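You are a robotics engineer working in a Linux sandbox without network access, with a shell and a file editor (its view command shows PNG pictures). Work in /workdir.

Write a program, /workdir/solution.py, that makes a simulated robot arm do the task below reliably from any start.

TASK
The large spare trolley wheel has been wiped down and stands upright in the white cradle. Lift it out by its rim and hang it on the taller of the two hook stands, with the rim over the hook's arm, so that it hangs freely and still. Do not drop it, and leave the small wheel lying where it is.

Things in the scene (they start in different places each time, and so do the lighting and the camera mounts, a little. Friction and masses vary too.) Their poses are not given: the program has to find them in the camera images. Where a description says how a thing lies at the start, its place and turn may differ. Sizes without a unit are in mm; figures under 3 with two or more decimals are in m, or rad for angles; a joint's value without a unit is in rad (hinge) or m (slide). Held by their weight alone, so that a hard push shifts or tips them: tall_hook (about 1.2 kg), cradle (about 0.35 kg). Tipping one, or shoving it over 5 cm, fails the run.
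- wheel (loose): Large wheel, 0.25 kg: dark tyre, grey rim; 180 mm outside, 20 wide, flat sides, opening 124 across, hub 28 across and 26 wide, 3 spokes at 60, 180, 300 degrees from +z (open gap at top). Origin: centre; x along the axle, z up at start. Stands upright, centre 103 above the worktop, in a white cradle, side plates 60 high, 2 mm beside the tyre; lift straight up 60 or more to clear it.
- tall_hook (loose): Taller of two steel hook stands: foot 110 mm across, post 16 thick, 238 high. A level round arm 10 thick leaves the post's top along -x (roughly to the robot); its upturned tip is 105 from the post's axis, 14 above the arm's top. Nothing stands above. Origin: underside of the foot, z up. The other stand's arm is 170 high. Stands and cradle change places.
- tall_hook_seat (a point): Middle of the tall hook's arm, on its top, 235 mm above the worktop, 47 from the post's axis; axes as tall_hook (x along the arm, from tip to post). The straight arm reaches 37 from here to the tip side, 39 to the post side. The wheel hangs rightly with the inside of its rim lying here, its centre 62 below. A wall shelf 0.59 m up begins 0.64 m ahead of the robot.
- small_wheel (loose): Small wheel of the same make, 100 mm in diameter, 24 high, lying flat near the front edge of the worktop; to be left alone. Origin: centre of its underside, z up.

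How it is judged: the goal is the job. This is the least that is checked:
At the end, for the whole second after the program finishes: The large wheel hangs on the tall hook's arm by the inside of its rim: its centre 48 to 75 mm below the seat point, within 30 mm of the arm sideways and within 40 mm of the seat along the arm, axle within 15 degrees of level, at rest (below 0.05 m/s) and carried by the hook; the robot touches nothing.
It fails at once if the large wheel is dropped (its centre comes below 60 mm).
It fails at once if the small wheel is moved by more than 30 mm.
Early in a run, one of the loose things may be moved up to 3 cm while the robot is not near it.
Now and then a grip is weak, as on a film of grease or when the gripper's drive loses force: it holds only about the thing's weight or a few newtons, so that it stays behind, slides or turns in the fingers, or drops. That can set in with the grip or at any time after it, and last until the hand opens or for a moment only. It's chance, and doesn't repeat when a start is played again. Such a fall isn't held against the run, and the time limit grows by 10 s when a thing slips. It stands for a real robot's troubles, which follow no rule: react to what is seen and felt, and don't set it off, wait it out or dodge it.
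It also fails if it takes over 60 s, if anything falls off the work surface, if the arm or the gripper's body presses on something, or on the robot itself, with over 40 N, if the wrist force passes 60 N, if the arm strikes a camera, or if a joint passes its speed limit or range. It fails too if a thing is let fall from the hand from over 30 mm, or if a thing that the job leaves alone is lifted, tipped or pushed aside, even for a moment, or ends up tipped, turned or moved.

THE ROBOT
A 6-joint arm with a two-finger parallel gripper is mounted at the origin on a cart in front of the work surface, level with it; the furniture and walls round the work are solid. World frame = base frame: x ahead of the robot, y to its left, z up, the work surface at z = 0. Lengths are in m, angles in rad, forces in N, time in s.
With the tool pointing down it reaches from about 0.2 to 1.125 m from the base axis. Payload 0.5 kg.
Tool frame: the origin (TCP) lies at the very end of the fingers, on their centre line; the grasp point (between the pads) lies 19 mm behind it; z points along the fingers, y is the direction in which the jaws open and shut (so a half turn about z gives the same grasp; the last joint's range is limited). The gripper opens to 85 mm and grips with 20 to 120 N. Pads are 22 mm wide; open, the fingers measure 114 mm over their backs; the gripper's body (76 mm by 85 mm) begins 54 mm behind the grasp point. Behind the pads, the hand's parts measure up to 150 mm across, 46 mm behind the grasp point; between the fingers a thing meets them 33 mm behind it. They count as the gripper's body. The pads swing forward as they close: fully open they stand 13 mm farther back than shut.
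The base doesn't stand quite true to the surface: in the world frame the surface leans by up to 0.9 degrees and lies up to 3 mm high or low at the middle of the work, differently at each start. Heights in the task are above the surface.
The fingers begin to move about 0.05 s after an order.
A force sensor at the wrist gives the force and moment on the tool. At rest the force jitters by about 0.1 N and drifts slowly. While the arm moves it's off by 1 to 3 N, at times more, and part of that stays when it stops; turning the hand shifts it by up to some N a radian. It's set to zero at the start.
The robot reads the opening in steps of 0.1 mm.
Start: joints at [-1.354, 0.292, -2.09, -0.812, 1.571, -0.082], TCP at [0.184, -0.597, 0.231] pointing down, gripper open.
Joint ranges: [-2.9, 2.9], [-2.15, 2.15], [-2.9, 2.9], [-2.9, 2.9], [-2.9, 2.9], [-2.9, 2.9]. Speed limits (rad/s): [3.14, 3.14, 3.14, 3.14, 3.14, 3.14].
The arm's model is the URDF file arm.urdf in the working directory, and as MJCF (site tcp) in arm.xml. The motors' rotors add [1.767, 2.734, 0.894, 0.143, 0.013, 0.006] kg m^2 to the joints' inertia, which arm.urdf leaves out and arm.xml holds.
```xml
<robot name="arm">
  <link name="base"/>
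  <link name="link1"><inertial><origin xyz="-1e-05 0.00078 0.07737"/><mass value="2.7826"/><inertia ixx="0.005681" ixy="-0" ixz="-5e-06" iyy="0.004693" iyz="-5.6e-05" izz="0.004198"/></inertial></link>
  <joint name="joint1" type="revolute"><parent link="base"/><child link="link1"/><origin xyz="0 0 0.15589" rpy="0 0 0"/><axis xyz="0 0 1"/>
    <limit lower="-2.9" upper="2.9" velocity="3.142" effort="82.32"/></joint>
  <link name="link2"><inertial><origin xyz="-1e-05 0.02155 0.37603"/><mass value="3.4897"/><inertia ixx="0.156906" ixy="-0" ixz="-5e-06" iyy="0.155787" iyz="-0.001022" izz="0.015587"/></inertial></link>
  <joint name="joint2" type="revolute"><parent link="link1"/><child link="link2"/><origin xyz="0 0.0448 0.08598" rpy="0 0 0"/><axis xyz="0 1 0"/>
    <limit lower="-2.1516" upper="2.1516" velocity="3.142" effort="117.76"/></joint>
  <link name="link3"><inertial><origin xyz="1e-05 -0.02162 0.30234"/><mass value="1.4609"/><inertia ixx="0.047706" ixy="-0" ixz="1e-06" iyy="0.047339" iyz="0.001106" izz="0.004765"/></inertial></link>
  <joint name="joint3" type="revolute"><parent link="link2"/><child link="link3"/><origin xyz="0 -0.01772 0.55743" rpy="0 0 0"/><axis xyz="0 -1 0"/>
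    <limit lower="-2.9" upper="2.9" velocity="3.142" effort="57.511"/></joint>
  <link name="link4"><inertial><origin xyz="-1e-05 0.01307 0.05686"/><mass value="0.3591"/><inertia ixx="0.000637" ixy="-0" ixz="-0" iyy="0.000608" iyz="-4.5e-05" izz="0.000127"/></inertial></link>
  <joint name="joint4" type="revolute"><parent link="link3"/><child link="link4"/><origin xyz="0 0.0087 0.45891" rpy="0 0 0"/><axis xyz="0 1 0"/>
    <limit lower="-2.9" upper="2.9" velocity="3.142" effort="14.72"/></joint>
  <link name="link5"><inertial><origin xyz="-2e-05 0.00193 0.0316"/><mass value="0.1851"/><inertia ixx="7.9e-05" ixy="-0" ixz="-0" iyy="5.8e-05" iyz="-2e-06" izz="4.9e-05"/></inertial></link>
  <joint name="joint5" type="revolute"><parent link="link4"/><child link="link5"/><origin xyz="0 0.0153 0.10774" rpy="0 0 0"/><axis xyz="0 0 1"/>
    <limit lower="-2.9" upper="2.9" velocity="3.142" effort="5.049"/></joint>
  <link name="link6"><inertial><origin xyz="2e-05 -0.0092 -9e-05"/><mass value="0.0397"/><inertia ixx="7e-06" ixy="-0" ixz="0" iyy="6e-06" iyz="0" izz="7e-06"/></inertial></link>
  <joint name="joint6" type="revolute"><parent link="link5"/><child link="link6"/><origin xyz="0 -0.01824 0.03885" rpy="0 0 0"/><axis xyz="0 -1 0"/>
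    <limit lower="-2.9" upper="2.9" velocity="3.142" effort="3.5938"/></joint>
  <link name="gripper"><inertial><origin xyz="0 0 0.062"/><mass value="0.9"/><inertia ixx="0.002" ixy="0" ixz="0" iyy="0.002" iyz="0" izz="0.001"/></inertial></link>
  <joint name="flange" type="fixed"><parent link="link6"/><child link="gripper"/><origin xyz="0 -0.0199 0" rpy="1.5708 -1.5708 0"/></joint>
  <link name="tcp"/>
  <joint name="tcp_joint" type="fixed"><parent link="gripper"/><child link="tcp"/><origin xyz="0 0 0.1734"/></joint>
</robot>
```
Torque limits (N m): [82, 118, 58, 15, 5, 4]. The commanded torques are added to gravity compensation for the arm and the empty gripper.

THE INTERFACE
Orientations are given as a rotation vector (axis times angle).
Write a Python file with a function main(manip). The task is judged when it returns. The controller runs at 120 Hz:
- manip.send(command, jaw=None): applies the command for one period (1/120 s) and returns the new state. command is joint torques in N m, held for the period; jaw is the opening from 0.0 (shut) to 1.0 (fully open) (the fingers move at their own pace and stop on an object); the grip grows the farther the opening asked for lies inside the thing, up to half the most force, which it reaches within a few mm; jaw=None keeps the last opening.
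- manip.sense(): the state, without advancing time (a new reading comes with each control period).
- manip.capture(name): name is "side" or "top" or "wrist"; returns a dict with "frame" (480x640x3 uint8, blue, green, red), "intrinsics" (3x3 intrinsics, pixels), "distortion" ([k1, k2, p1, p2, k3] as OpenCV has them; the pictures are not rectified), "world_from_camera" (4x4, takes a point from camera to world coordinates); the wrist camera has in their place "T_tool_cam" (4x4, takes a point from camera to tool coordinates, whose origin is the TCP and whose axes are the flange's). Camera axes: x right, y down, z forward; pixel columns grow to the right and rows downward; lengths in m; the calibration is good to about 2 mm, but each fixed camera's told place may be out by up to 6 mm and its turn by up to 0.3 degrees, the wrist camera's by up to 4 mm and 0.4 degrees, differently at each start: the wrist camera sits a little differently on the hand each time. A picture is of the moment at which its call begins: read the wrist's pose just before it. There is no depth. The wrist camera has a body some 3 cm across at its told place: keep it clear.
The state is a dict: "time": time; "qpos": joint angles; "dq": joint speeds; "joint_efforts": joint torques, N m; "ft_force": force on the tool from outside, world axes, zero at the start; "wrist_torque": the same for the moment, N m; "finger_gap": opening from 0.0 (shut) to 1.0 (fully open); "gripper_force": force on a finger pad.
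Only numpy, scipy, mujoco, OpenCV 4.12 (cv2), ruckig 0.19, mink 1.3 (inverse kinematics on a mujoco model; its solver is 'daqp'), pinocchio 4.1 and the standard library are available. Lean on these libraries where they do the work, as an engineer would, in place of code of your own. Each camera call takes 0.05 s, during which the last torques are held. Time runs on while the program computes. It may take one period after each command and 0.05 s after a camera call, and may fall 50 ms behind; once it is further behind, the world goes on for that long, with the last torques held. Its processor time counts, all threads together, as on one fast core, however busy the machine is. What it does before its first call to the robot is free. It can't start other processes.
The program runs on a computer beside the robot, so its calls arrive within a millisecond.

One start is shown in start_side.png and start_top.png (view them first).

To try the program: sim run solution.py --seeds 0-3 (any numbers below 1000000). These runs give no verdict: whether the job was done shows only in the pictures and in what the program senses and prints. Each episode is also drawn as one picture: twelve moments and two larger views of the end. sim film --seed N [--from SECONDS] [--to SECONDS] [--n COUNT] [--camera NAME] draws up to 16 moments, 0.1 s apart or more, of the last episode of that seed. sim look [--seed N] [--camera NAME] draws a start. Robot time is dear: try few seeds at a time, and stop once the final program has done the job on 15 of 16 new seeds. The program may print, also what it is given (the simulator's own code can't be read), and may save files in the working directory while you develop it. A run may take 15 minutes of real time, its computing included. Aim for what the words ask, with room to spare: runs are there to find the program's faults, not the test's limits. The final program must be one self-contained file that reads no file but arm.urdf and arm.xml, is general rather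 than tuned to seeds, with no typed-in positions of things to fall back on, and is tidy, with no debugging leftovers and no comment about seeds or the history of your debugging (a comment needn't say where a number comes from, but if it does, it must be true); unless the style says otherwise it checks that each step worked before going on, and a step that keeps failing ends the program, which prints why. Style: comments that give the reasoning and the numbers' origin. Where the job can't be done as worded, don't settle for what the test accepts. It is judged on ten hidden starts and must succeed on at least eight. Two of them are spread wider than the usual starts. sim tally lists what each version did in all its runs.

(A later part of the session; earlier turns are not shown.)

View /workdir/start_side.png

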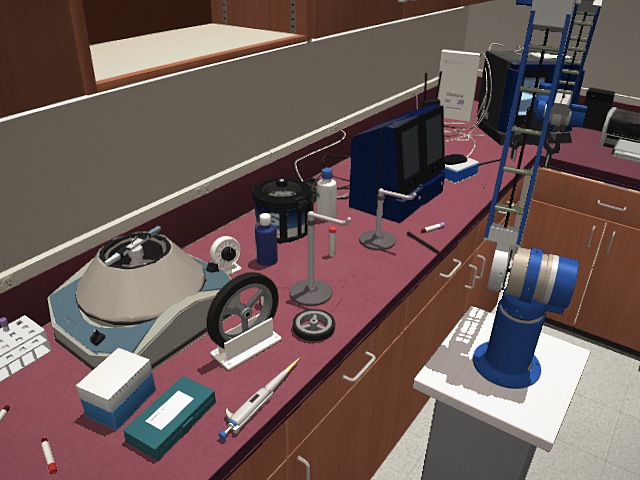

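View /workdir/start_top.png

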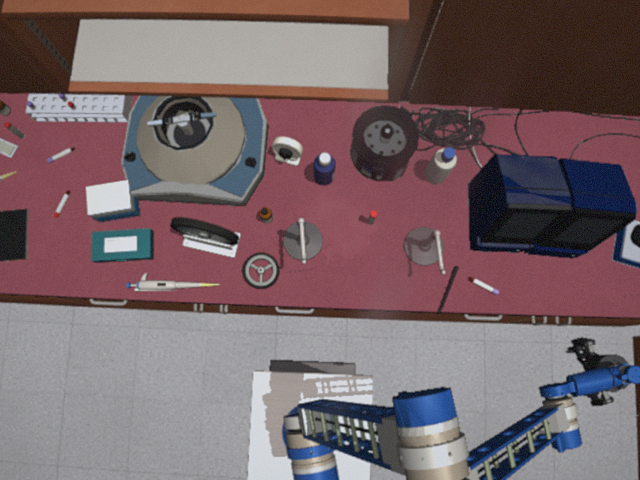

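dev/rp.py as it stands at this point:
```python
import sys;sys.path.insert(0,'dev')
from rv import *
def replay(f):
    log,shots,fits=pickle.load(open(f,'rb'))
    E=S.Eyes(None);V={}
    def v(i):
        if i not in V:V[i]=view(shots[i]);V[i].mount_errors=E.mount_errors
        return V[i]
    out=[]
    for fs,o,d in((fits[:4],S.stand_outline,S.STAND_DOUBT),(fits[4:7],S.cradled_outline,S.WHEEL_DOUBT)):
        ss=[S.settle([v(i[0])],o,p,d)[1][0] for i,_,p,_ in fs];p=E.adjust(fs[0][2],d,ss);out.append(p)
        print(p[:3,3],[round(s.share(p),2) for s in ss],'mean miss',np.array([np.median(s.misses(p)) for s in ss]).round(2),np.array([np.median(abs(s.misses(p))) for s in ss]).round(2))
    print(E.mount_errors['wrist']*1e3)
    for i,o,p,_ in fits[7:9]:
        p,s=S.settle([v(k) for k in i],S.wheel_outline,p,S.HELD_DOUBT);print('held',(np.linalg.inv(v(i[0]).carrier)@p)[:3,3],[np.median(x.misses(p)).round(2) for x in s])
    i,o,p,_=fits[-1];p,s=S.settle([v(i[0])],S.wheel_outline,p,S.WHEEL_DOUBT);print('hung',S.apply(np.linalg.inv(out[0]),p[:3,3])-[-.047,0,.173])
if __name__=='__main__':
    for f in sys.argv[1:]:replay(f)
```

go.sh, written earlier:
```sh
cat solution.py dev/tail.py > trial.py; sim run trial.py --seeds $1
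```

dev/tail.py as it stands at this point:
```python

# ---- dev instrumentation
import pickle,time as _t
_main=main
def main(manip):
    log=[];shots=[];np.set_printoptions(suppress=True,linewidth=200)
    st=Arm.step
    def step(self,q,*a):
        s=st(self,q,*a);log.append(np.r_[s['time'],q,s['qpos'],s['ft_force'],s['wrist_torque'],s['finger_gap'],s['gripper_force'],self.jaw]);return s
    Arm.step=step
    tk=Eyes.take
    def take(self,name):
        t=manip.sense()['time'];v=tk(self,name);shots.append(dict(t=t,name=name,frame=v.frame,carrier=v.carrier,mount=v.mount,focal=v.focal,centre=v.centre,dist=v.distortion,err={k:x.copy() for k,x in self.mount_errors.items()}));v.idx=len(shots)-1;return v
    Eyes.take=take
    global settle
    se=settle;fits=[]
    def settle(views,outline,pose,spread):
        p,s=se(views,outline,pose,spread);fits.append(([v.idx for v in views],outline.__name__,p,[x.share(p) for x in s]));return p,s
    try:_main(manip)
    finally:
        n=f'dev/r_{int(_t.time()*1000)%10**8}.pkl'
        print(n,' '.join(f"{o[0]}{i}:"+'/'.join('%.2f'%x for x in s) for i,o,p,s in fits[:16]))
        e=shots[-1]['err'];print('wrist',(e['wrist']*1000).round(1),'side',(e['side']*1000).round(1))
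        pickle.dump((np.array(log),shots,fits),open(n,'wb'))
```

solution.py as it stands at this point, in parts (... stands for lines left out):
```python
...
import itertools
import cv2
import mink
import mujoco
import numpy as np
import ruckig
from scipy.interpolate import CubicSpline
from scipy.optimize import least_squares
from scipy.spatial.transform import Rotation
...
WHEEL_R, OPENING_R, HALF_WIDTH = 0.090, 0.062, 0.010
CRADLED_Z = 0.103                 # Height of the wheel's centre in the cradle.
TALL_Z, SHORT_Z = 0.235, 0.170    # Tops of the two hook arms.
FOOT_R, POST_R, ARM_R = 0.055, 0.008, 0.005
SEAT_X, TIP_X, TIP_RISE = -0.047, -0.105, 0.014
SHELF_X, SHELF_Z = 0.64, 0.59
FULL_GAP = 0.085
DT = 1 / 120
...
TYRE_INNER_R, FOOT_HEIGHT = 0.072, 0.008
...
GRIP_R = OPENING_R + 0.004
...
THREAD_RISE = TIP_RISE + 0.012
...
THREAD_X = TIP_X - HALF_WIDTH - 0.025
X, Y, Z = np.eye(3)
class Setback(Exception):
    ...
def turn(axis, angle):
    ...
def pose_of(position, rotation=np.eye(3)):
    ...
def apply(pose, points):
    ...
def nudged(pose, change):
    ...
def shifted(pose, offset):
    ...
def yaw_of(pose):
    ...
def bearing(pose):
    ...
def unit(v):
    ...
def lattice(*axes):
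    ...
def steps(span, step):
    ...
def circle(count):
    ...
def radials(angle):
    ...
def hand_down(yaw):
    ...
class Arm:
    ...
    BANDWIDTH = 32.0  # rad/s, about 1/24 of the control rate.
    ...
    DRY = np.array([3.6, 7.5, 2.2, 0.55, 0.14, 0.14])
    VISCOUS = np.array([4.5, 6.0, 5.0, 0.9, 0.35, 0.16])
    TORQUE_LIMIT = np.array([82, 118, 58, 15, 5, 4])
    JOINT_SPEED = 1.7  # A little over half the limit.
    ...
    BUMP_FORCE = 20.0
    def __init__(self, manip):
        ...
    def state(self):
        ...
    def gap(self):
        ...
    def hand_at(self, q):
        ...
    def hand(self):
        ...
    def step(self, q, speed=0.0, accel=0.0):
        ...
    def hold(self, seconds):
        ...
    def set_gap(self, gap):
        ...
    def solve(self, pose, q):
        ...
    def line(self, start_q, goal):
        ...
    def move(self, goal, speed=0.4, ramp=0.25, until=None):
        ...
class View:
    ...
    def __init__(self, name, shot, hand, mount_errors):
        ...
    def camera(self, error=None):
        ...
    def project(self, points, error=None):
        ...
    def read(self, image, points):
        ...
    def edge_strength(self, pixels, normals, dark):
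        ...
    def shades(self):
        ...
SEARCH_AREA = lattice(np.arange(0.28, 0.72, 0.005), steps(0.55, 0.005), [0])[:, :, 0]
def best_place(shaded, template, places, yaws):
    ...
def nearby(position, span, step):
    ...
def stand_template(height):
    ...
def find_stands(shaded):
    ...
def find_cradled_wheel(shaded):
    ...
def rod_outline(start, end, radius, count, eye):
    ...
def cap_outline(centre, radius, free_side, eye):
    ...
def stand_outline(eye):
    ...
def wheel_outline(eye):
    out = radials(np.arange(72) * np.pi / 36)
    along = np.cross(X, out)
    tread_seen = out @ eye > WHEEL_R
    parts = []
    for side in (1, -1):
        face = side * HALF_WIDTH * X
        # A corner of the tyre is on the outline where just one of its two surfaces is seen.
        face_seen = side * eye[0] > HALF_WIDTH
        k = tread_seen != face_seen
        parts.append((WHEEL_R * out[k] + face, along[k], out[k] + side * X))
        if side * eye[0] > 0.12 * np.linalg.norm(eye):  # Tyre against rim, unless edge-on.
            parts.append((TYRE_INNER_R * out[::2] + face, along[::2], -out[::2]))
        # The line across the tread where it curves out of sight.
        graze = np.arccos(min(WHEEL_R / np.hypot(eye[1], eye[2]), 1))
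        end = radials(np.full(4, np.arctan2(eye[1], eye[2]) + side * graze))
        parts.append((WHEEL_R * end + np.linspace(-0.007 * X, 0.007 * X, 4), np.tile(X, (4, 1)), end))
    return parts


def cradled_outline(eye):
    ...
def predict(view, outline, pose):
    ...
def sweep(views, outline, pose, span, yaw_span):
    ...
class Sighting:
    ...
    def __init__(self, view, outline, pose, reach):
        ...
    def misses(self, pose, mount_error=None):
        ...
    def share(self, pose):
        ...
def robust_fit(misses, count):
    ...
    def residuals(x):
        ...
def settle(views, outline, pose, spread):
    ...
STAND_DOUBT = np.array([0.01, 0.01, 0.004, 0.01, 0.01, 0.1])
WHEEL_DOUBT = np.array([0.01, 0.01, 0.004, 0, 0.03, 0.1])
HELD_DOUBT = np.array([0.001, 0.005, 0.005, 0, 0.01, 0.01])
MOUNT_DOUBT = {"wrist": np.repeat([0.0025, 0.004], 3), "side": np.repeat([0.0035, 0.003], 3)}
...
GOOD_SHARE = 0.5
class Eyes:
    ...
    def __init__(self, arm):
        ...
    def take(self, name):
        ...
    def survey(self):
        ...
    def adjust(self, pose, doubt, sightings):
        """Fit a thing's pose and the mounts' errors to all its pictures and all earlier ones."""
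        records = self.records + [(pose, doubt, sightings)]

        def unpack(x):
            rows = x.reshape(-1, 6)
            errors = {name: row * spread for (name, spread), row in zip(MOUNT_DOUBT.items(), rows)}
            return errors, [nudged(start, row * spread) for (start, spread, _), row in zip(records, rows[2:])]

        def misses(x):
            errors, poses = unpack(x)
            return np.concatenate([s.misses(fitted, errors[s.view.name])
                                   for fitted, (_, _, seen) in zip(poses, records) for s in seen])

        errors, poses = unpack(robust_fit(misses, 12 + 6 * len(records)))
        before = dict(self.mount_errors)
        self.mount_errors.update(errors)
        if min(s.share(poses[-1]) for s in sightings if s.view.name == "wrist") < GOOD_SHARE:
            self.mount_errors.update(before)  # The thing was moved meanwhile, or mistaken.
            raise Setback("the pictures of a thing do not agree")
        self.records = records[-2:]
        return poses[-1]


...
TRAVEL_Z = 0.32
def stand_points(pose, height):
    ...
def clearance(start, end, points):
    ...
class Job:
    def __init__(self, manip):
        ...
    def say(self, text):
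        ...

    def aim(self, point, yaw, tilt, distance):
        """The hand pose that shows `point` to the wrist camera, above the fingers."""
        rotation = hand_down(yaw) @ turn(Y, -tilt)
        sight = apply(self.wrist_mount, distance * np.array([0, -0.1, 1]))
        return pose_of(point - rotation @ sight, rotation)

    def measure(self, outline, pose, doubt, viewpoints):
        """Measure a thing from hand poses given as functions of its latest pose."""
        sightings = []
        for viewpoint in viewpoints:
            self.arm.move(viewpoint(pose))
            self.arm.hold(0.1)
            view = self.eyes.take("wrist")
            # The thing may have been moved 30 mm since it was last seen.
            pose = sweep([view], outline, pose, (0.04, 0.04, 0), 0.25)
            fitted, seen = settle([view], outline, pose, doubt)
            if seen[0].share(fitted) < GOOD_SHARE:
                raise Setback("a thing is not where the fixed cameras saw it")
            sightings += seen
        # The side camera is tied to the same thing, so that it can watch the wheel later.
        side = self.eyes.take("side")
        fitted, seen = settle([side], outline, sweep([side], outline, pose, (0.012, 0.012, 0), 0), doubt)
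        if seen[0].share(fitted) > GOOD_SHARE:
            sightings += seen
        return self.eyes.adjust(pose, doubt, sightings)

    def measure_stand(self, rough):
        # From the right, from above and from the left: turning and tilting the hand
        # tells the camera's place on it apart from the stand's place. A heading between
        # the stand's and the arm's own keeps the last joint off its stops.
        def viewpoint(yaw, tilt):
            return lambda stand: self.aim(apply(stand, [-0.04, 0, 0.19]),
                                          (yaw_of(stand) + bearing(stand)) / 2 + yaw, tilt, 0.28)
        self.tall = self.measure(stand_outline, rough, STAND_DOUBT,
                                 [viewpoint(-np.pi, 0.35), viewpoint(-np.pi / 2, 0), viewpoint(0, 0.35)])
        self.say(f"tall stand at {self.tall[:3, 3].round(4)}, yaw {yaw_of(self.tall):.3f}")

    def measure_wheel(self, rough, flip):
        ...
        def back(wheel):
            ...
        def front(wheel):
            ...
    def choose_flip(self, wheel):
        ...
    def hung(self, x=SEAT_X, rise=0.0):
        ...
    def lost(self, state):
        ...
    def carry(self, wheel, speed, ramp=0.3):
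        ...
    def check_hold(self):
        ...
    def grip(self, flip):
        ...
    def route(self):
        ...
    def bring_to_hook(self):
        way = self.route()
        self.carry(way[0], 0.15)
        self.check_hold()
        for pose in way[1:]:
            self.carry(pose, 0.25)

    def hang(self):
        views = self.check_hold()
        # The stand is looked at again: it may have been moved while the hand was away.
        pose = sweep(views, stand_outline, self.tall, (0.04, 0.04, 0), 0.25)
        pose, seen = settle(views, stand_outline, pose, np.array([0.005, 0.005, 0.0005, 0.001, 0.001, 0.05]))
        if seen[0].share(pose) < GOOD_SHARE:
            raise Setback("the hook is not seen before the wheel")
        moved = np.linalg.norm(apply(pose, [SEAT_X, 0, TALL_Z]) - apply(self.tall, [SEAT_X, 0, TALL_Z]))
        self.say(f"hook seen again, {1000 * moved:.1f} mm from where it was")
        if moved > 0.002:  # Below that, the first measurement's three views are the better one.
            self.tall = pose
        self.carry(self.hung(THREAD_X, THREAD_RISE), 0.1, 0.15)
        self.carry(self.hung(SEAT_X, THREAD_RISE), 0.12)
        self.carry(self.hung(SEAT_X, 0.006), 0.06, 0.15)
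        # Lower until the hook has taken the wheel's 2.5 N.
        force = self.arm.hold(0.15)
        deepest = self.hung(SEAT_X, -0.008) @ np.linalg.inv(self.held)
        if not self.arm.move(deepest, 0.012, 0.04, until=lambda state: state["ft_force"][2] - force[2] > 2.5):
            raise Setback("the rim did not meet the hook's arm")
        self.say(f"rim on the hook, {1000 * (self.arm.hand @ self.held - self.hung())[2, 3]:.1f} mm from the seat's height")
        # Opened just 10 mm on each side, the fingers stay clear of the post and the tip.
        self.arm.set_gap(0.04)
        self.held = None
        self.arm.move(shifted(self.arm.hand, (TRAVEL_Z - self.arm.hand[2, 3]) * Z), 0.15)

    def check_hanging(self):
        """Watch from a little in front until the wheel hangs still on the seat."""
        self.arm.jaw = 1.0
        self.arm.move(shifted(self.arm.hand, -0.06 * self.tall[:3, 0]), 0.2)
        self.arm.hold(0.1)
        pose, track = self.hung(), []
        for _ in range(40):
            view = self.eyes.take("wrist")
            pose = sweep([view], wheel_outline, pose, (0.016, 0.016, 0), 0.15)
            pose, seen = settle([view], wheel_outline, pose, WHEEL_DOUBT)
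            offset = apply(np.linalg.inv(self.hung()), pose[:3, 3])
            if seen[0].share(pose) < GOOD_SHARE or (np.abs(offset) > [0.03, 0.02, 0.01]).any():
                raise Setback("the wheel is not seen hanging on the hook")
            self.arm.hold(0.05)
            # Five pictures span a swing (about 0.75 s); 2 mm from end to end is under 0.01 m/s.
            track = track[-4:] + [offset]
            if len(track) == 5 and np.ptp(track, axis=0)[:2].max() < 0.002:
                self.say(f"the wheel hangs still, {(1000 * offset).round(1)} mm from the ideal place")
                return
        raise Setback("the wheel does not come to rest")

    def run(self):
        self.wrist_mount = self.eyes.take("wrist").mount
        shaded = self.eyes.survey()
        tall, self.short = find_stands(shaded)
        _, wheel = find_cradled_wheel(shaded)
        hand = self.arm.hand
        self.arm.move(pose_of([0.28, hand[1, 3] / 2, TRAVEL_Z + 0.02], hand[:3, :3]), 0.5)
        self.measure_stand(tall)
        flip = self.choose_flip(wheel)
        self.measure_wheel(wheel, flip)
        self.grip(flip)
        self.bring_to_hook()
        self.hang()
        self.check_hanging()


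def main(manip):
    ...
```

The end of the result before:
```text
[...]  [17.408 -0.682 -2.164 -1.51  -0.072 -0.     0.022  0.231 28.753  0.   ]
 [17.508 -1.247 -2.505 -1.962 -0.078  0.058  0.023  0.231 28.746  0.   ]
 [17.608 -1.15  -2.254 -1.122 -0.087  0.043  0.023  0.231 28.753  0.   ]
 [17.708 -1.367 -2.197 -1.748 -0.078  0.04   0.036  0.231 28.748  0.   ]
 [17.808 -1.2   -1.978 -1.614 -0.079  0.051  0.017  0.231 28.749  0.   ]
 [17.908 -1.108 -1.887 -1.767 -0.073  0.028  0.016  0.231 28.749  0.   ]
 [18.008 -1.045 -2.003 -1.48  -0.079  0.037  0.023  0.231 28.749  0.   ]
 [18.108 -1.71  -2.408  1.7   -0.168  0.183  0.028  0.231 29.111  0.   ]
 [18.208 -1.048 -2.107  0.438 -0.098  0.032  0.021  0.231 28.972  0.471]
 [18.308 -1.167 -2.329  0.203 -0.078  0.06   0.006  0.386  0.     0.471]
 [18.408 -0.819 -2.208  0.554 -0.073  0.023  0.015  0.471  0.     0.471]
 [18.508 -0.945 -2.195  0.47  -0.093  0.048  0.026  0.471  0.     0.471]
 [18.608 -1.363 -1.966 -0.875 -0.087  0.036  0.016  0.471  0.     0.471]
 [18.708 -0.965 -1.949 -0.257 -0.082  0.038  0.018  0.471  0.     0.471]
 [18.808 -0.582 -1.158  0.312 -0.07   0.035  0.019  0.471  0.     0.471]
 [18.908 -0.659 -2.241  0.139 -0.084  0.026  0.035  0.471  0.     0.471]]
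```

```bash
cd /workdir; python - <<'E'
import pickle,numpy as np,cv2
np.set_printoptions(precision=3,suppress=True,linewidth=200)
log,sh,_=pickle.load(open('dev/r_15456615.pkl','rb'))
k=(log[:,0]>13.25)&(log[:,0]<13.5);print(log[k][:,[0,13,14,15,16,17,18,19,20,21]])
k=(log[:,0]>10.95)&(log[:,0]<11.3);print(log[k][::2][:,[0,13,14,15,16,17,18,19,20,21]])
cv2.imwrite('m.png',cv2.resize(np.hstack([sh[10]['frame'][:,130:400],sh[12]['frame'][:,130:400]]),None,fx=3,fy=3,interpolation=cv2.INTER_CUBIC)*1)
E
```

View /workdir/m.png

```text
[[13.258 -0.957 -1.852 -1.625 -0.085  0.026  0.028  0.221 59.393  0.   ]
 [13.267 -1.454 -1.607 -1.819 -0.088  0.015  0.027  0.221 59.392  0.   ]
 [13.275 -1.276 -1.804 -2.454 -0.087  0.045  0.03   0.221 59.392  0.   ]
 [13.283 -1.137 -2.137 -2.389 -0.088  0.044  0.012  0.221 59.391  0.   ]
 [13.292 -0.76  -2.143 -2.34  -0.082  0.056  0.028  0.221 59.39   0.   ]
 [13.3   -0.39  -2.094 -2.209 -0.067  0.069  0.029  0.221 59.389  0.   ]
 [13.308 -1.044 -2.188 -2.066 -0.064  0.083  0.022  0.221 59.389  0.   ]
 [13.317 -1.075 -2.465 -1.652 -0.064  0.081  0.008  0.223 56.58   0.   ]
 [13.325 -0.823 -2.573 -1.674 -0.066  0.08   0.017  0.226 45.583  0.   ]
 [13.333 -1.239 -2.067 -1.582 -0.069  0.104  0.011  0.229 36.513  0.   ]
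 [13.342 -0.828 -2.172 -1.587 -0.062  0.09   0.026  0.229 36.236  0.   ]
 [13.35  -0.583 -2.041 -1.416 -0.053  0.085  0.019  0.229 35.908  0.   ]
 [13.358 -0.879 -2.144 -1.889 -0.066  0.096  0.02   0.229 33.98   0.   ]
 [13.367 -1.335 -1.634 -2.158 -0.026  0.105  0.019  0.231 31.116  0.   ]
 [13.375 -1.555 -1.217 -2.139 -0.02   0.106  0.005  0.231 30.613  0.   ]
 [13.383 -1.403 -1.942 -2.054 -0.047  0.103  0.024  0.231 30.638  0.   ]
 [13.392 -1.319 -1.951 -1.691 -0.04   0.12   0.014  0.231 30.639  0.   ]
 [13.4   -1.636 -1.692 -1.874 -0.031  0.122  0.016  0.231 30.526  0.   ]
 [13.408 -1.374 -1.505 -1.868 -0.043  0.121  0.024  0.231 30.154  0.   ]
 [13.417 -1.486 -1.269 -1.565 -0.036  0.139  0.007  0.231 29.714  0.   ]
 [13.425 -1.567 -1.143 -1.21  -0.031  0.136  0.012  0.231 29.621  0.   ]
 [13.433 -2.2   -1.516 -1.137 -0.027  0.125  0.023  0.231 29.626  0.   ]
 [13.442 -2.191 -1.118 -1.314 -0.023  0.134  0.024  0.231 29.613  0.   ]
 [13.45  -1.921 -1.178 -0.86  -0.024  0.12   0.023  0.231 29.549  0.   ]
 [13.458 -1.908 -1.505 -0.991 -0.036  0.133  0.016  0.231 29.445  0.   ]
 [13.467 -2.294 -1.6   -1.231 -0.025  0.11   0.01   0.231 29.4    0.   ]
 [13.475 -2.177 -1.478 -1.257 -0.033  0.126  0.029  0.231 29.403  0.   ]
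 [13.483 -2.342 -1.376 -1.624 -0.026  0.131  0.028  0.231 29.401  0.   ]
 [13.492 -2.418 -1.488 -1.792 -0.023  0.14   0.016  0.231 29.392  0.   ]]
[[10.958 -0.381 -2.323  0.225 -0.074  0.012  0.023  0.345  0.     0.   ]
 [10.975 -0.391 -2.442  0.363 -0.085  0.012  0.021  0.317  0.     0.   ]
 [10.992 -0.436 -2.239  0.29  -0.083 -0.005  0.018  0.287  0.     0.   ]
 [11.008 -1.789 -2.556  2.139 -0.182  0.363 -0.001  0.257  1.079  0.   ]
 [11.025 -1.688 -2.881  5.03  -0.145  0.24  -0.004  0.231 28.299  0.   ]
 [11.042 -1.055 -2.496  4.801 -0.164  0.401  0.003  0.221 60.297  0.   ]
 [11.058 -1.859 -2.446  6.677 -0.122  0.421 -0.019  0.221 60.598  0.   ]
 [11.075 -1.783 -2.422  5.547 -0.139  0.442 -0.02   0.221 60.355  0.   ]
 [11.092 -1.869 -2.367  5.885 -0.145  0.432 -0.014  0.221 60.381  0.   ]
 [11.108 -1.888 -2.423  5.762 -0.157  0.438 -0.017  0.221 60.396  0.   ]
 [11.125 -1.814 -2.491  5.765 -0.147  0.423 -0.007  0.221 60.393  0.   ]
 [11.142 -1.942 -2.516  5.841 -0.152  0.439 -0.011  0.221 60.393  0.   ]
 [11.158 -1.922 -2.443  5.831 -0.135  0.451 -0.012  0.221 60.394  0.   ]
 [11.175 -1.894 -2.493  5.714 -0.147  0.433 -0.008  0.221 60.394  0.   ]
 [11.192 -1.392 -2.275  4.405 -0.136  0.354 -0.011  0.221 60.246  0.   ]
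 [11.208 -0.711 -2.292  0.043 -0.127  0.169  0.005  0.221 59.693  0.   ]
 [11.225 -0.71  -2.372 -2.788 -0.092 -0.007  0.027  0.221 59.397  0.   ]
 [11.242 -0.683 -2.213 -2.886 -0.06   0.035  0.031  0.221 59.404  0.   ]
 [11.258 -0.162 -2.637 -2.026 -0.076 -0.057  0.036  0.221 59.421  0.   ]
 [11.275 -1.009 -2.283 -2.232 -0.073  0.03   0.016  0.221 59.421  0.   ]
 [11.292 -1.289 -2.583 -2.681 -0.082  0.069  0.022  0.221 59.419  0.   ]]
```

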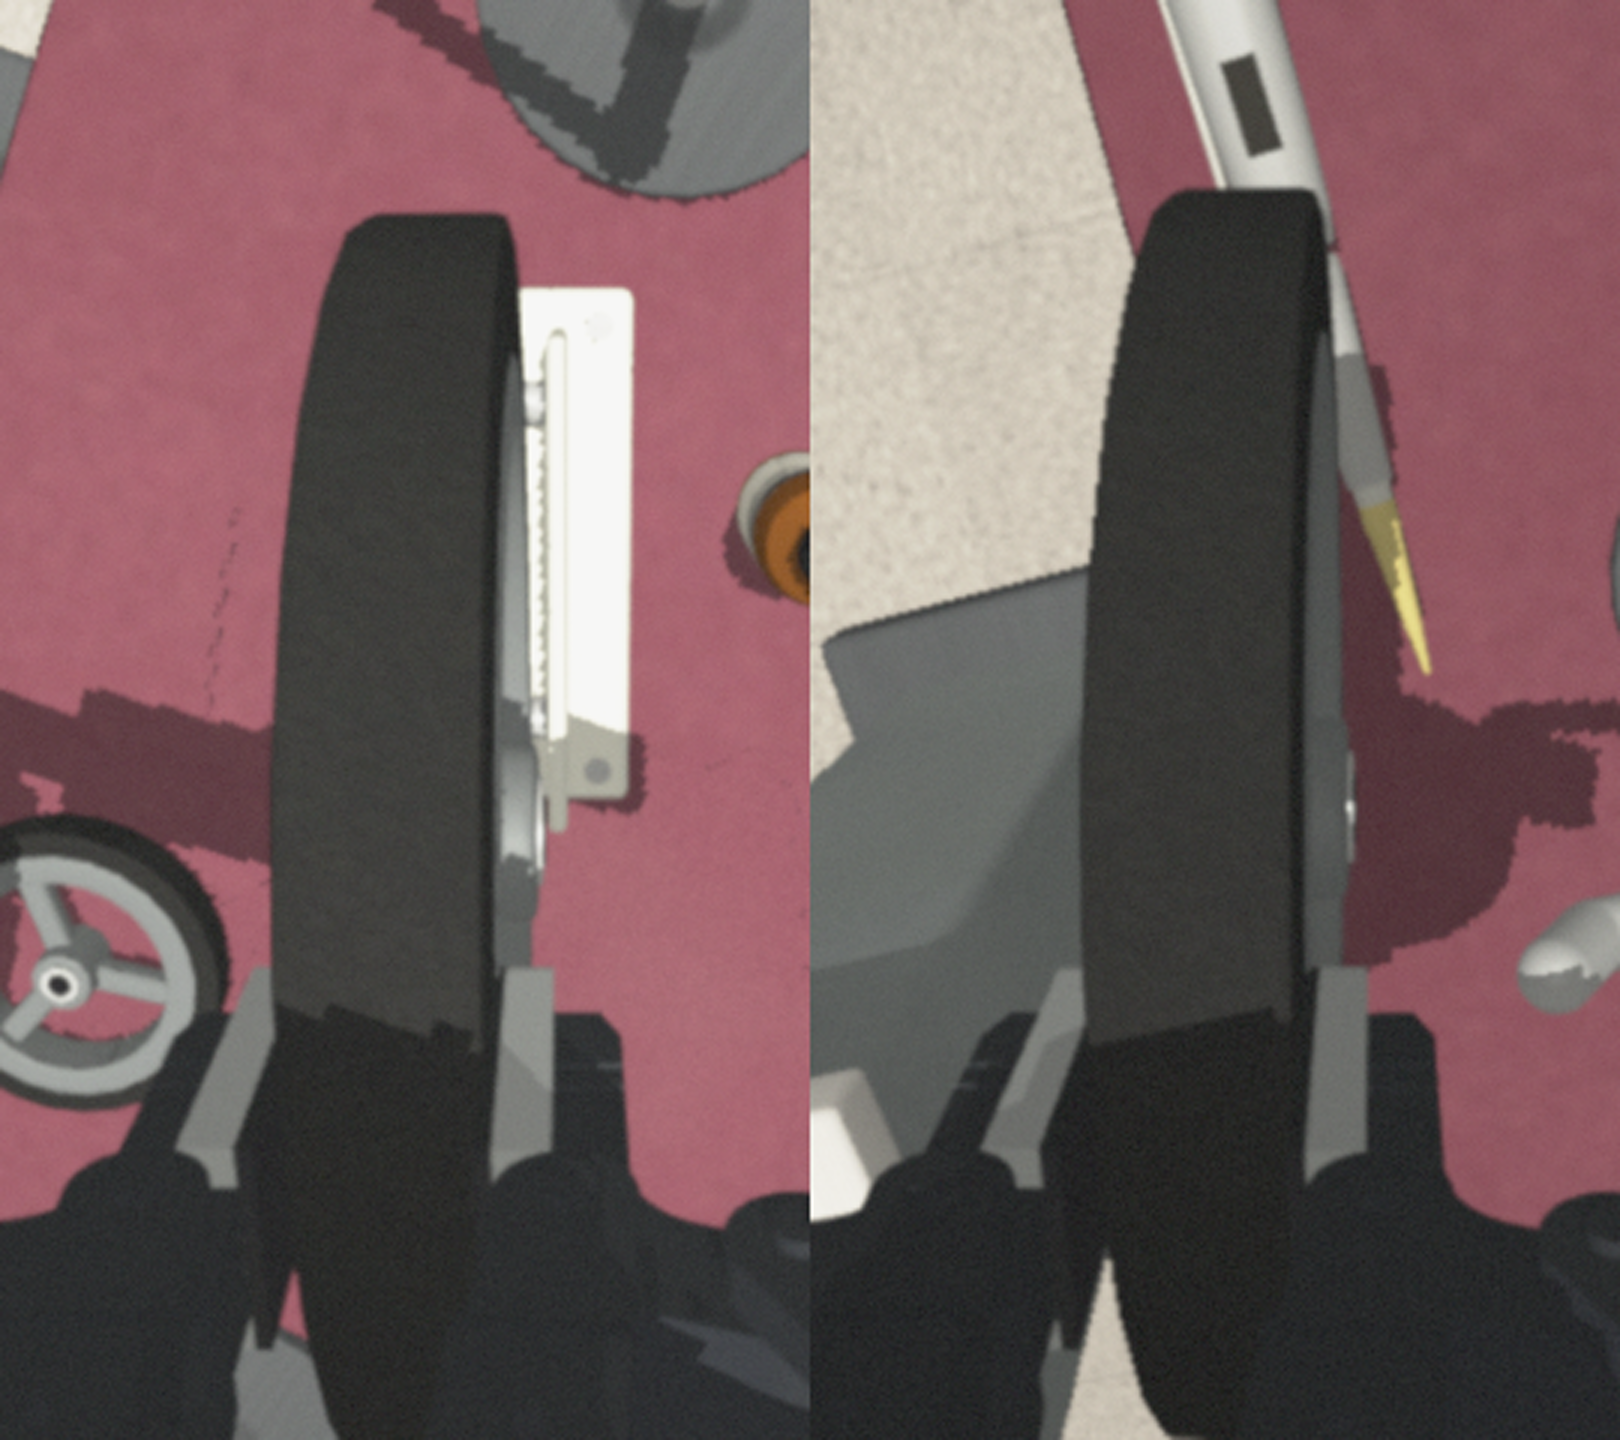

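```bash
cd /workdir; python - <<'E'
s=open('solution.py').read()
a=s.index("    def measure(self, outline");b=s.index("    def measure_stand")
s=s[:a]+'''    def measure(self, outline, pose, doubt, viewpoints):
        """Measure a thing from hand poses given as functions of its latest pose."""
        for _ in range(3):
            sightings = []
            for viewpoint in viewpoints:
                self.arm.move(viewpoint(pose))
                self.arm.hold(0.1)
                view = self.eyes.take("wrist")
                # The thing may have been moved 30 mm since it was last seen.
                pose = sweep([view], outline, pose, (0.04, 0.04, 0), 0.25)
                fitted, seen = settle([view], outline, pose, doubt)
                if seen[0].share(fitted) < GOOD_SHARE:
                    raise Setback("a thing is not where the fixed cameras saw it")
                sightings += seen
            # The side camera is tied to the same thing, so that it can watch the wheel later.
            side = self.eyes.take("side")
            fitted, seen = settle([side], outline, sweep([side], outline, pose, (0.012, 0.012, 0), 0), doubt)
            if seen[0].share(fitted) > GOOD_SHARE:
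                sightings += seen
            measured = self.eyes.adjust(pose, doubt, sightings)
            if measured is not None:
                return measured
            self.say("the pictures disagree, as when a thing is moved; measuring again")
            viewpoints = viewpoints[::-1]
        raise Setback("the pictures of a thing keep disagreeing")

'''+s[b:]
s=s.replace('''            self.mount_errors.update(before)  # The thing was moved meanwhile, or mistaken.
            raise Setback("the pictures of a thing do not agree")
''','''            self.mount_errors.update(before)
            return None
''').replace('''to all its pictures and all earlier ones."""''','''to its pictures and the earlier ones.

        Returns the pose, or None if no one pose explains the pictures.
        """''')
s=s.replace('''        if side * eye[0] > 0.12 * np.linalg.norm(eye):  # Tyre against rim, unless edge-on.
            parts.append((TYRE_INNER_R * out[::2] + face, along[::2], -out[::2]))
''','''        if side * eye[0] > HALF_WIDTH + 0.02 * np.linalg.norm(eye):
            # Tyre against rim; seen nearly edge-on, only the near half can be told apart.
            k = tread_seen | (side * eye[0] > 0.15 * np.linalg.norm(eye))
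            parts.append(((TYRE_INNER_R * out[k] + face)[::2], along[k][::2], -out[k][::2]))
''')
s=s.replace('''        self.carry(self.hung(SEAT_X, 0.006), 0.06, 0.15)
''','''        self.check_hold()
        self.carry(self.hung(SEAT_X, 0.006), 0.06, 0.15)
''')
a=s.index("        pose, track = self.hung(), []");b=s.index("    def run(self)")
s=s[:a]+'''        pose, track = self.hung(), []
        for _ in range(60):
            views = [self.eyes.take("wrist"), self.eyes.take("side")]
            pose = sweep(views[:1], wheel_outline, pose, (0.016, 0.016, 0), 0.15)
            pose, seen = settle(views, wheel_outline, pose, WHEEL_DOUBT)
            offset = apply(np.linalg.inv(self.hung()), pose[:3, 3])
            if seen[0].share(pose) < GOOD_SHARE or (np.abs(offset) > [0.03, 0.02, 0.01]).any():
                raise Setback("the wheel is not seen hanging on the hook")
            self.arm.hold(0.05)
            # Six looks span a whole swing (about 0.75 s, from the wheel's size), and a
            # swing of 3 mm from end to end peaks at 0.013 m/s.
            track = track[-5:] + [offset]
            if len(track) == 6 and np.ptp(track, axis=0)[:2].max() < 0.003:
                self.say(f"the wheel hangs still, {(1000 * offset).round(1)} mm from the ideal place")
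                return
        raise Setback("the wheel does not come to rest")

'''+s[b:]
open('solution.py','w').write(s)
E
python dev/rp.py dev/r_15456615.pkl
python - <<'E'
s=open('dev/tail.py').read()
s=s.replace("        pickle.dump","""        L=np.array(log);G=L[L[:,21]==0]
        if len(G):print('pad',' '.join('%.1f:%.0f'%(r[0],r[20]) for r,p in zip(G[::6][1:],G[::6]) if abs(r[20]-p[20])>4))
        pickle.dump""").replace("        print(n,' '.join(f\"{o[0]}{i}:\"+","        print(n,' '.join(f\"{o[0]}\"+").replace("        e=shots[-1]['err'];print('wrist',(e['wrist']*1000).round(1),'side',(e['side']*1000).round(1))\n","")
open('dev/tail.py','w').write(s)
E
sh dev/go.sh 1-8
```

```text
[0.4858 0.2635 0.0035] [np.float64(0.76), np.float64(0.86), np.float64(0.89), np.float64(0.99)] mean miss [-0.06  0.02  0.04  0.17] [0.24 0.25 0.28 0.21]
[0.4978 0.102  0.1033] [np.float64(0.96), np.float64(0.88), np.float64(0.94)] mean miss [0.24 0.21 0.1 ] [0.48 0.49 0.25]
[-1.8354 -4.2226 -1.0588 -1.8261  2.789   4.2816]
held [-0.0011  0.0003  0.0637] [np.float64(0.15), np.float64(-0.03)]
held [0.0025 0.0005 0.0662] [np.float64(0.32), np.float64(0.25)]
hung [ 0.0007  0.0001 -0.0058]
seed 1: ran (25.67 s, 0.45 s of it while the program computed)
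  peaks (forces smoothed over 0.04 s; joint_speed as a share of its limit): {'wrist_N': 6.96, 'joint_speed': 0.56}
  printed:
      5.1 s  the pictures disagree, as when a thing is moved; measuring again
      8.2 s  tall stand at [ 0.4434 -0.2533 -0.0009], yaw 0.225
     11.5 s  wheel at [0.4408 0.1305 0.0997], yaw 0.289
     15.1 s  wheel in the hand, shifted by [0.1 0.4 2.5] mm
     18.5 s  wheel in the hand, shifted by [-0.2 -0.2 -0.7] mm
     18.6 s  hook seen again, 1.1 mm from where it was
     20.2 s  wheel in the hand, shifted by [ 0.3  0.2 -0.1] mm
     21.4 s  rim on the hook, 0.3 mm from the seat's height
     24.4 s  the wheel hangs still, [-0.3  0.1 -0.7] mm from the ideal place
    dev/r_15587315.pkl s0.93 s0.64 s0.84 s0.98 s0.84 s0.75 s0.94 s1.00 c0.91 c0.89 c1.00 w0.87/0.80 w0.82/0.78 s0.92/0.99 w0.82/0.58 w0.88/0.59
    pad 13.7:61
seed 2: ran (21.82 s, 0.57 s of it while the program computed)
  peaks (forces smoothed over 0.04 s; joint_speed as a share of its limit): {'wrist_N': 6.84, 'joint_speed': 0.56}
  printed:
      5.7 s  tall stand at [ 0.5599 -0.0278 -0.0025], yaw -0.205
      9.1 s  wheel at [0.4168 0.1967 0.1002], yaw -0.491
     12.7 s  wheel in the hand, shifted by [-0.   0.5  1.5] mm
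     14.6 s  wheel in the hand, shifted by [-0.  -0.6 -0.4] mm
     14.7 s  hook seen again, 0.9 mm from where it was
     16.3 s  wheel in the hand, shifted by [0.1 0.2 0.6] mm
     17.6 s  rim on the hook, 0.0 mm from the seat's height
     20.5 s  the wheel hangs still, [ 0.3  0.3 -0.8] mm from the ideal place
    dev/r_15582980.pkl s0.87 s0.85 s0.92 s0.82 c0.93 c0.96 c0.96 w0.85/0.85 w0.80/0.91 s0.94/0.78 w0.76/0.78 w0.89/0.86 w0.90/0.84 w0.89/0.84 w0.89/0.84 w0.90/0.84
    pad 11.2:61
seed 3: ran (22.37 s, 0.65 s of it while the program computed)
  peaks (forces smoothed over 0.04 s; joint_speed as a share of its limit): {'wrist_N': 5.96, 'joint_speed': 0.56}
  printed:
      5.2 s  tall stand at [ 0.4268 -0.2423 -0.0045], yaw 0.042
      8.3 s  wheel at [ 0.523  -0.0253  0.0991], yaw 0.216
     11.9 s  wheel in the hand, shifted by [0.1 0.3 1.3] mm
     15.1 s  wheel in the hand, shifted by [-0.3  0.  -0.6] mm
     15.2 s  hook seen again, 0.9 mm from where it was
     16.8 s  wheel in the hand, shifted by [ 0.2 -0.2 -0.1] mm
     18.1 s  rim on the hook, -0.7 mm from the seat's height
     21.1 s  the wheel hangs still, [ 1.1  1.1 -1. ] mm from the ideal place
    dev/r_15583129.pkl s0.87 s0.85 s0.80 s1.00 c0.88 c0.92 c0.93 w0.78/0.75 w0.88/0.85 s0.86/1.00 w0.66/0.76 w0.85/0.73 w0.85/0.74 w0.83/0.74 w0.85/0.73 w0.85/0.73
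    pad 10.5:60
seed 4: ran (25.61 s, 0.54 s of it while the program computed)
  peaks (forces smoothed over 0.04 s; joint_speed as a share of its limit): {'wrist_N': 4.86, 'joint_speed': 0.57}
  printed:
      5.6 s  the pictures disagree, as when a thing is moved; measuring again
      8.6 s  tall stand at [ 0.5022 -0.0429  0.0009], yaw -0.207
     11.7 s  wheel at [0.5082 0.345  0.1011], yaw -0.273
     15.3 s  wheel in the hand, shifted by [0.2 0.2 1.3] mm
     18.4 s  wheel in the hand, shifted by [0.5 0.4 0.7] mm
     18.5 s  hook seen again, 1.3 mm from where it was
     20.1 s  wheel in the hand, shifted by [ 0.4 -0.2 -0.9] mm
     21.4 s  rim on the hook, -0.1 mm from the seat's height
     24.3 s  the wheel hangs still, [-0.6  0.2 -1. ] mm from the ideal place
    dev/r_15594141.pkl s0.94 s0.70 s0.91 s0.99 s0.91 s0.86 s0.91 s0.99 c0.83 c0.92 c1.00 w0.80/0.89 w0.71/0.78 s0.89/0.91 w0.70/0.78 w0.86/0.86
    pad 13.9:61
seed 5: ran (27.74 s, 0.57 s of it while the program computed)
  peaks (forces smoothed over 0.04 s; joint_speed as a share of its limit): {'wrist_N': 4.59, 'joint_speed': 0.56}
  printed:
      6.3 s  the pictures disagree, as when a thing is moved; measuring again
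      9.3 s  tall stand at [0.4777 0.2585 0.0004], yaw -0.108
     12.7 s  wheel at [ 0.4594 -0.2041  0.0953], yaw -0.043
     16.4 s  wheel in the hand, shifted by [0.9 0.9 0.9] mm
     20.4 s  wheel in the hand, shifted by [-0.3 -0.7 -2.1] mm
     20.6 s  hook seen again, 1.1 mm from where it was
     22.2 s  wheel in the hand, shifted by [ 0.6 -0.1 -0.3] mm
     23.5 s  rim on the hook, -0.5 mm from the seat's height
     26.4 s  the wheel hangs still, [-0.4  0.8 -0.8] mm from the ideal place
    dev/r_15628685.pkl s0.90 s0.84 s0.93 s0.91 s0.92 s0.85 s0.87 s0.90 c0.97 c0.93 c0.71 w0.72/0.47 w0.74/0.84 s0.91/0.80 w0.65/0.83 w0.88/0.91
    pad 14.9:61 15.1:25 15.2:18 15.2:63
seed 6: ran (25.11 s, 0.54 s of it while the program computed)
  peaks (forces smoothed over 0.04 s; joint_speed as a share of its limit): {'wrist_N': 4.57, 'joint_speed': 0.56}
  printed:
      6.4 s  tall stand at [0.5399 0.273  0.0009], yaw -0.063
      9.9 s  wheel at [ 0.4975 -0.2844  0.1016], yaw 0.421
     13.5 s  wheel in the hand, shifted by [0.4 0.9 3.1] mm
     17.8 s  wheel in the hand, shifted by [-0.  -0.2 -2. ] mm
     17.9 s  hook seen again, 1.0 mm from where it was
     19.6 s  wheel in the hand, shifted by [ 0.3 -0.4 -0.4] mm
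     20.9 s  rim on the hook, -0.2 mm from the seat's height
     23.8 s  the wheel hangs still, [-0.8  0.2 -0.9] mm from the ideal place
    dev/r_15622035.pkl s0.93 s0.85 s0.89 s0.96 c0.93 c0.91 c0.71 w0.75/0.42 w0.69/0.85 s0.83/0.85 w0.69/0.83 w0.89/0.97 w0.89/0.97 w0.89/0.97 w0.89/0.97 w0.89/0.97
    pad 12.1:61
seed 7: ran (22.87 s, 0.48 s of it while the program computed)
  peaks (forces smoothed over 0.04 s; joint_speed as a share of its limit): {'wrist_N': 5.87, 'joint_speed': 0.56}
  printed:
      6.0 s  tall stand at [0.401  0.2022 0.0019], yaw -0.134
      8.8 s  wheel at [0.5282 0.0128 0.1015], yaw -0.313
     12.4 s  wheel in the hand, shifted by [0.8 1.5 2.8] mm
     15.6 s  wheel in the hand, shifted by [-0.3 -0.9 -1.2] mm
     15.7 s  hook seen again, 1.0 mm from where it was
     17.3 s  wheel in the hand, shifted by [ 0.3  0.1 -0.4] mm
     18.7 s  rim on the hook, -0.2 mm from the seat's height
     21.6 s  the wheel hangs still, [ 0.6  0.8 -0.7] mm from the ideal place
    dev/r_15628951.pkl s0.92 s0.80 s0.88 s0.86 c0.93 c0.92 c0.64 w0.71/0.80 w0.80/0.86 s0.88/0.84 w0.71/0.87 w0.80/0.95 w0.78/0.95 w0.78/0.95 w0.78/0.95 w0.78/0.95
    pad 10.9:61
seed 8: ran (22.17 s, 0.59 s of it while the program computed)
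  peaks (forces smoothed over 0.04 s; joint_speed as a share of its limit): {'wrist_N': 3.44, 'joint_speed': 0.56}
  printed:
      5.7 s  tall stand at [ 0.5879 -0.023  -0.0022], yaw 0.144
      8.6 s  wheel at [ 0.5637 -0.2856  0.0985], yaw -0.033
     12.2 s  wheel in the hand, shifted by [0.4 0.6 3.5] mm
     14.9 s  wheel in the hand, shifted by [ 0.   0.4 -0.8] mm
     15.0 s  hook seen again, 0.8 mm from where it was
     16.6 s  wheel in the hand, shifted by [ 0.1 -0.5 -0.9] mm
     17.9 s  rim on the hook, -0.5 mm from the seat's height
     20.9 s  the wheel hangs still, [-0.1  0.1 -1.8] mm from the ideal place
    dev/r_15629359.pkl s0.90 s0.83 s0.87 s0.97 c0.89 c0.86 c0.71 w0.78/0.55 w0.75/0.77 s0.88/0.95 w0.75/0.78 w0.79/0.89 w0.79/0.88 w0.79/0.88 w0.79/0.89 w0.79/0.88
    pad 10.8:61
seed 1 drawn, picture: /workdir/pics/film_24_1.png
seed 2 drawn, picture: /workdir/pics/film_24_2.png
seed 3 drawn, picture: /workdir/pics/film_24_3.png
seed 4 drawn, picture: /workdir/pics/film_24_4.png
seed 5 drawn, picture: /workdir/pics/film_24_5.png
seed 6 drawn, picture: /workdir/pics/film_24_6.png
seed 7 drawn, picture: /workdir/pics/film_24_7.png
seed 8 drawn, picture: /workdir/pics/film_24_8.png
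8 run
```

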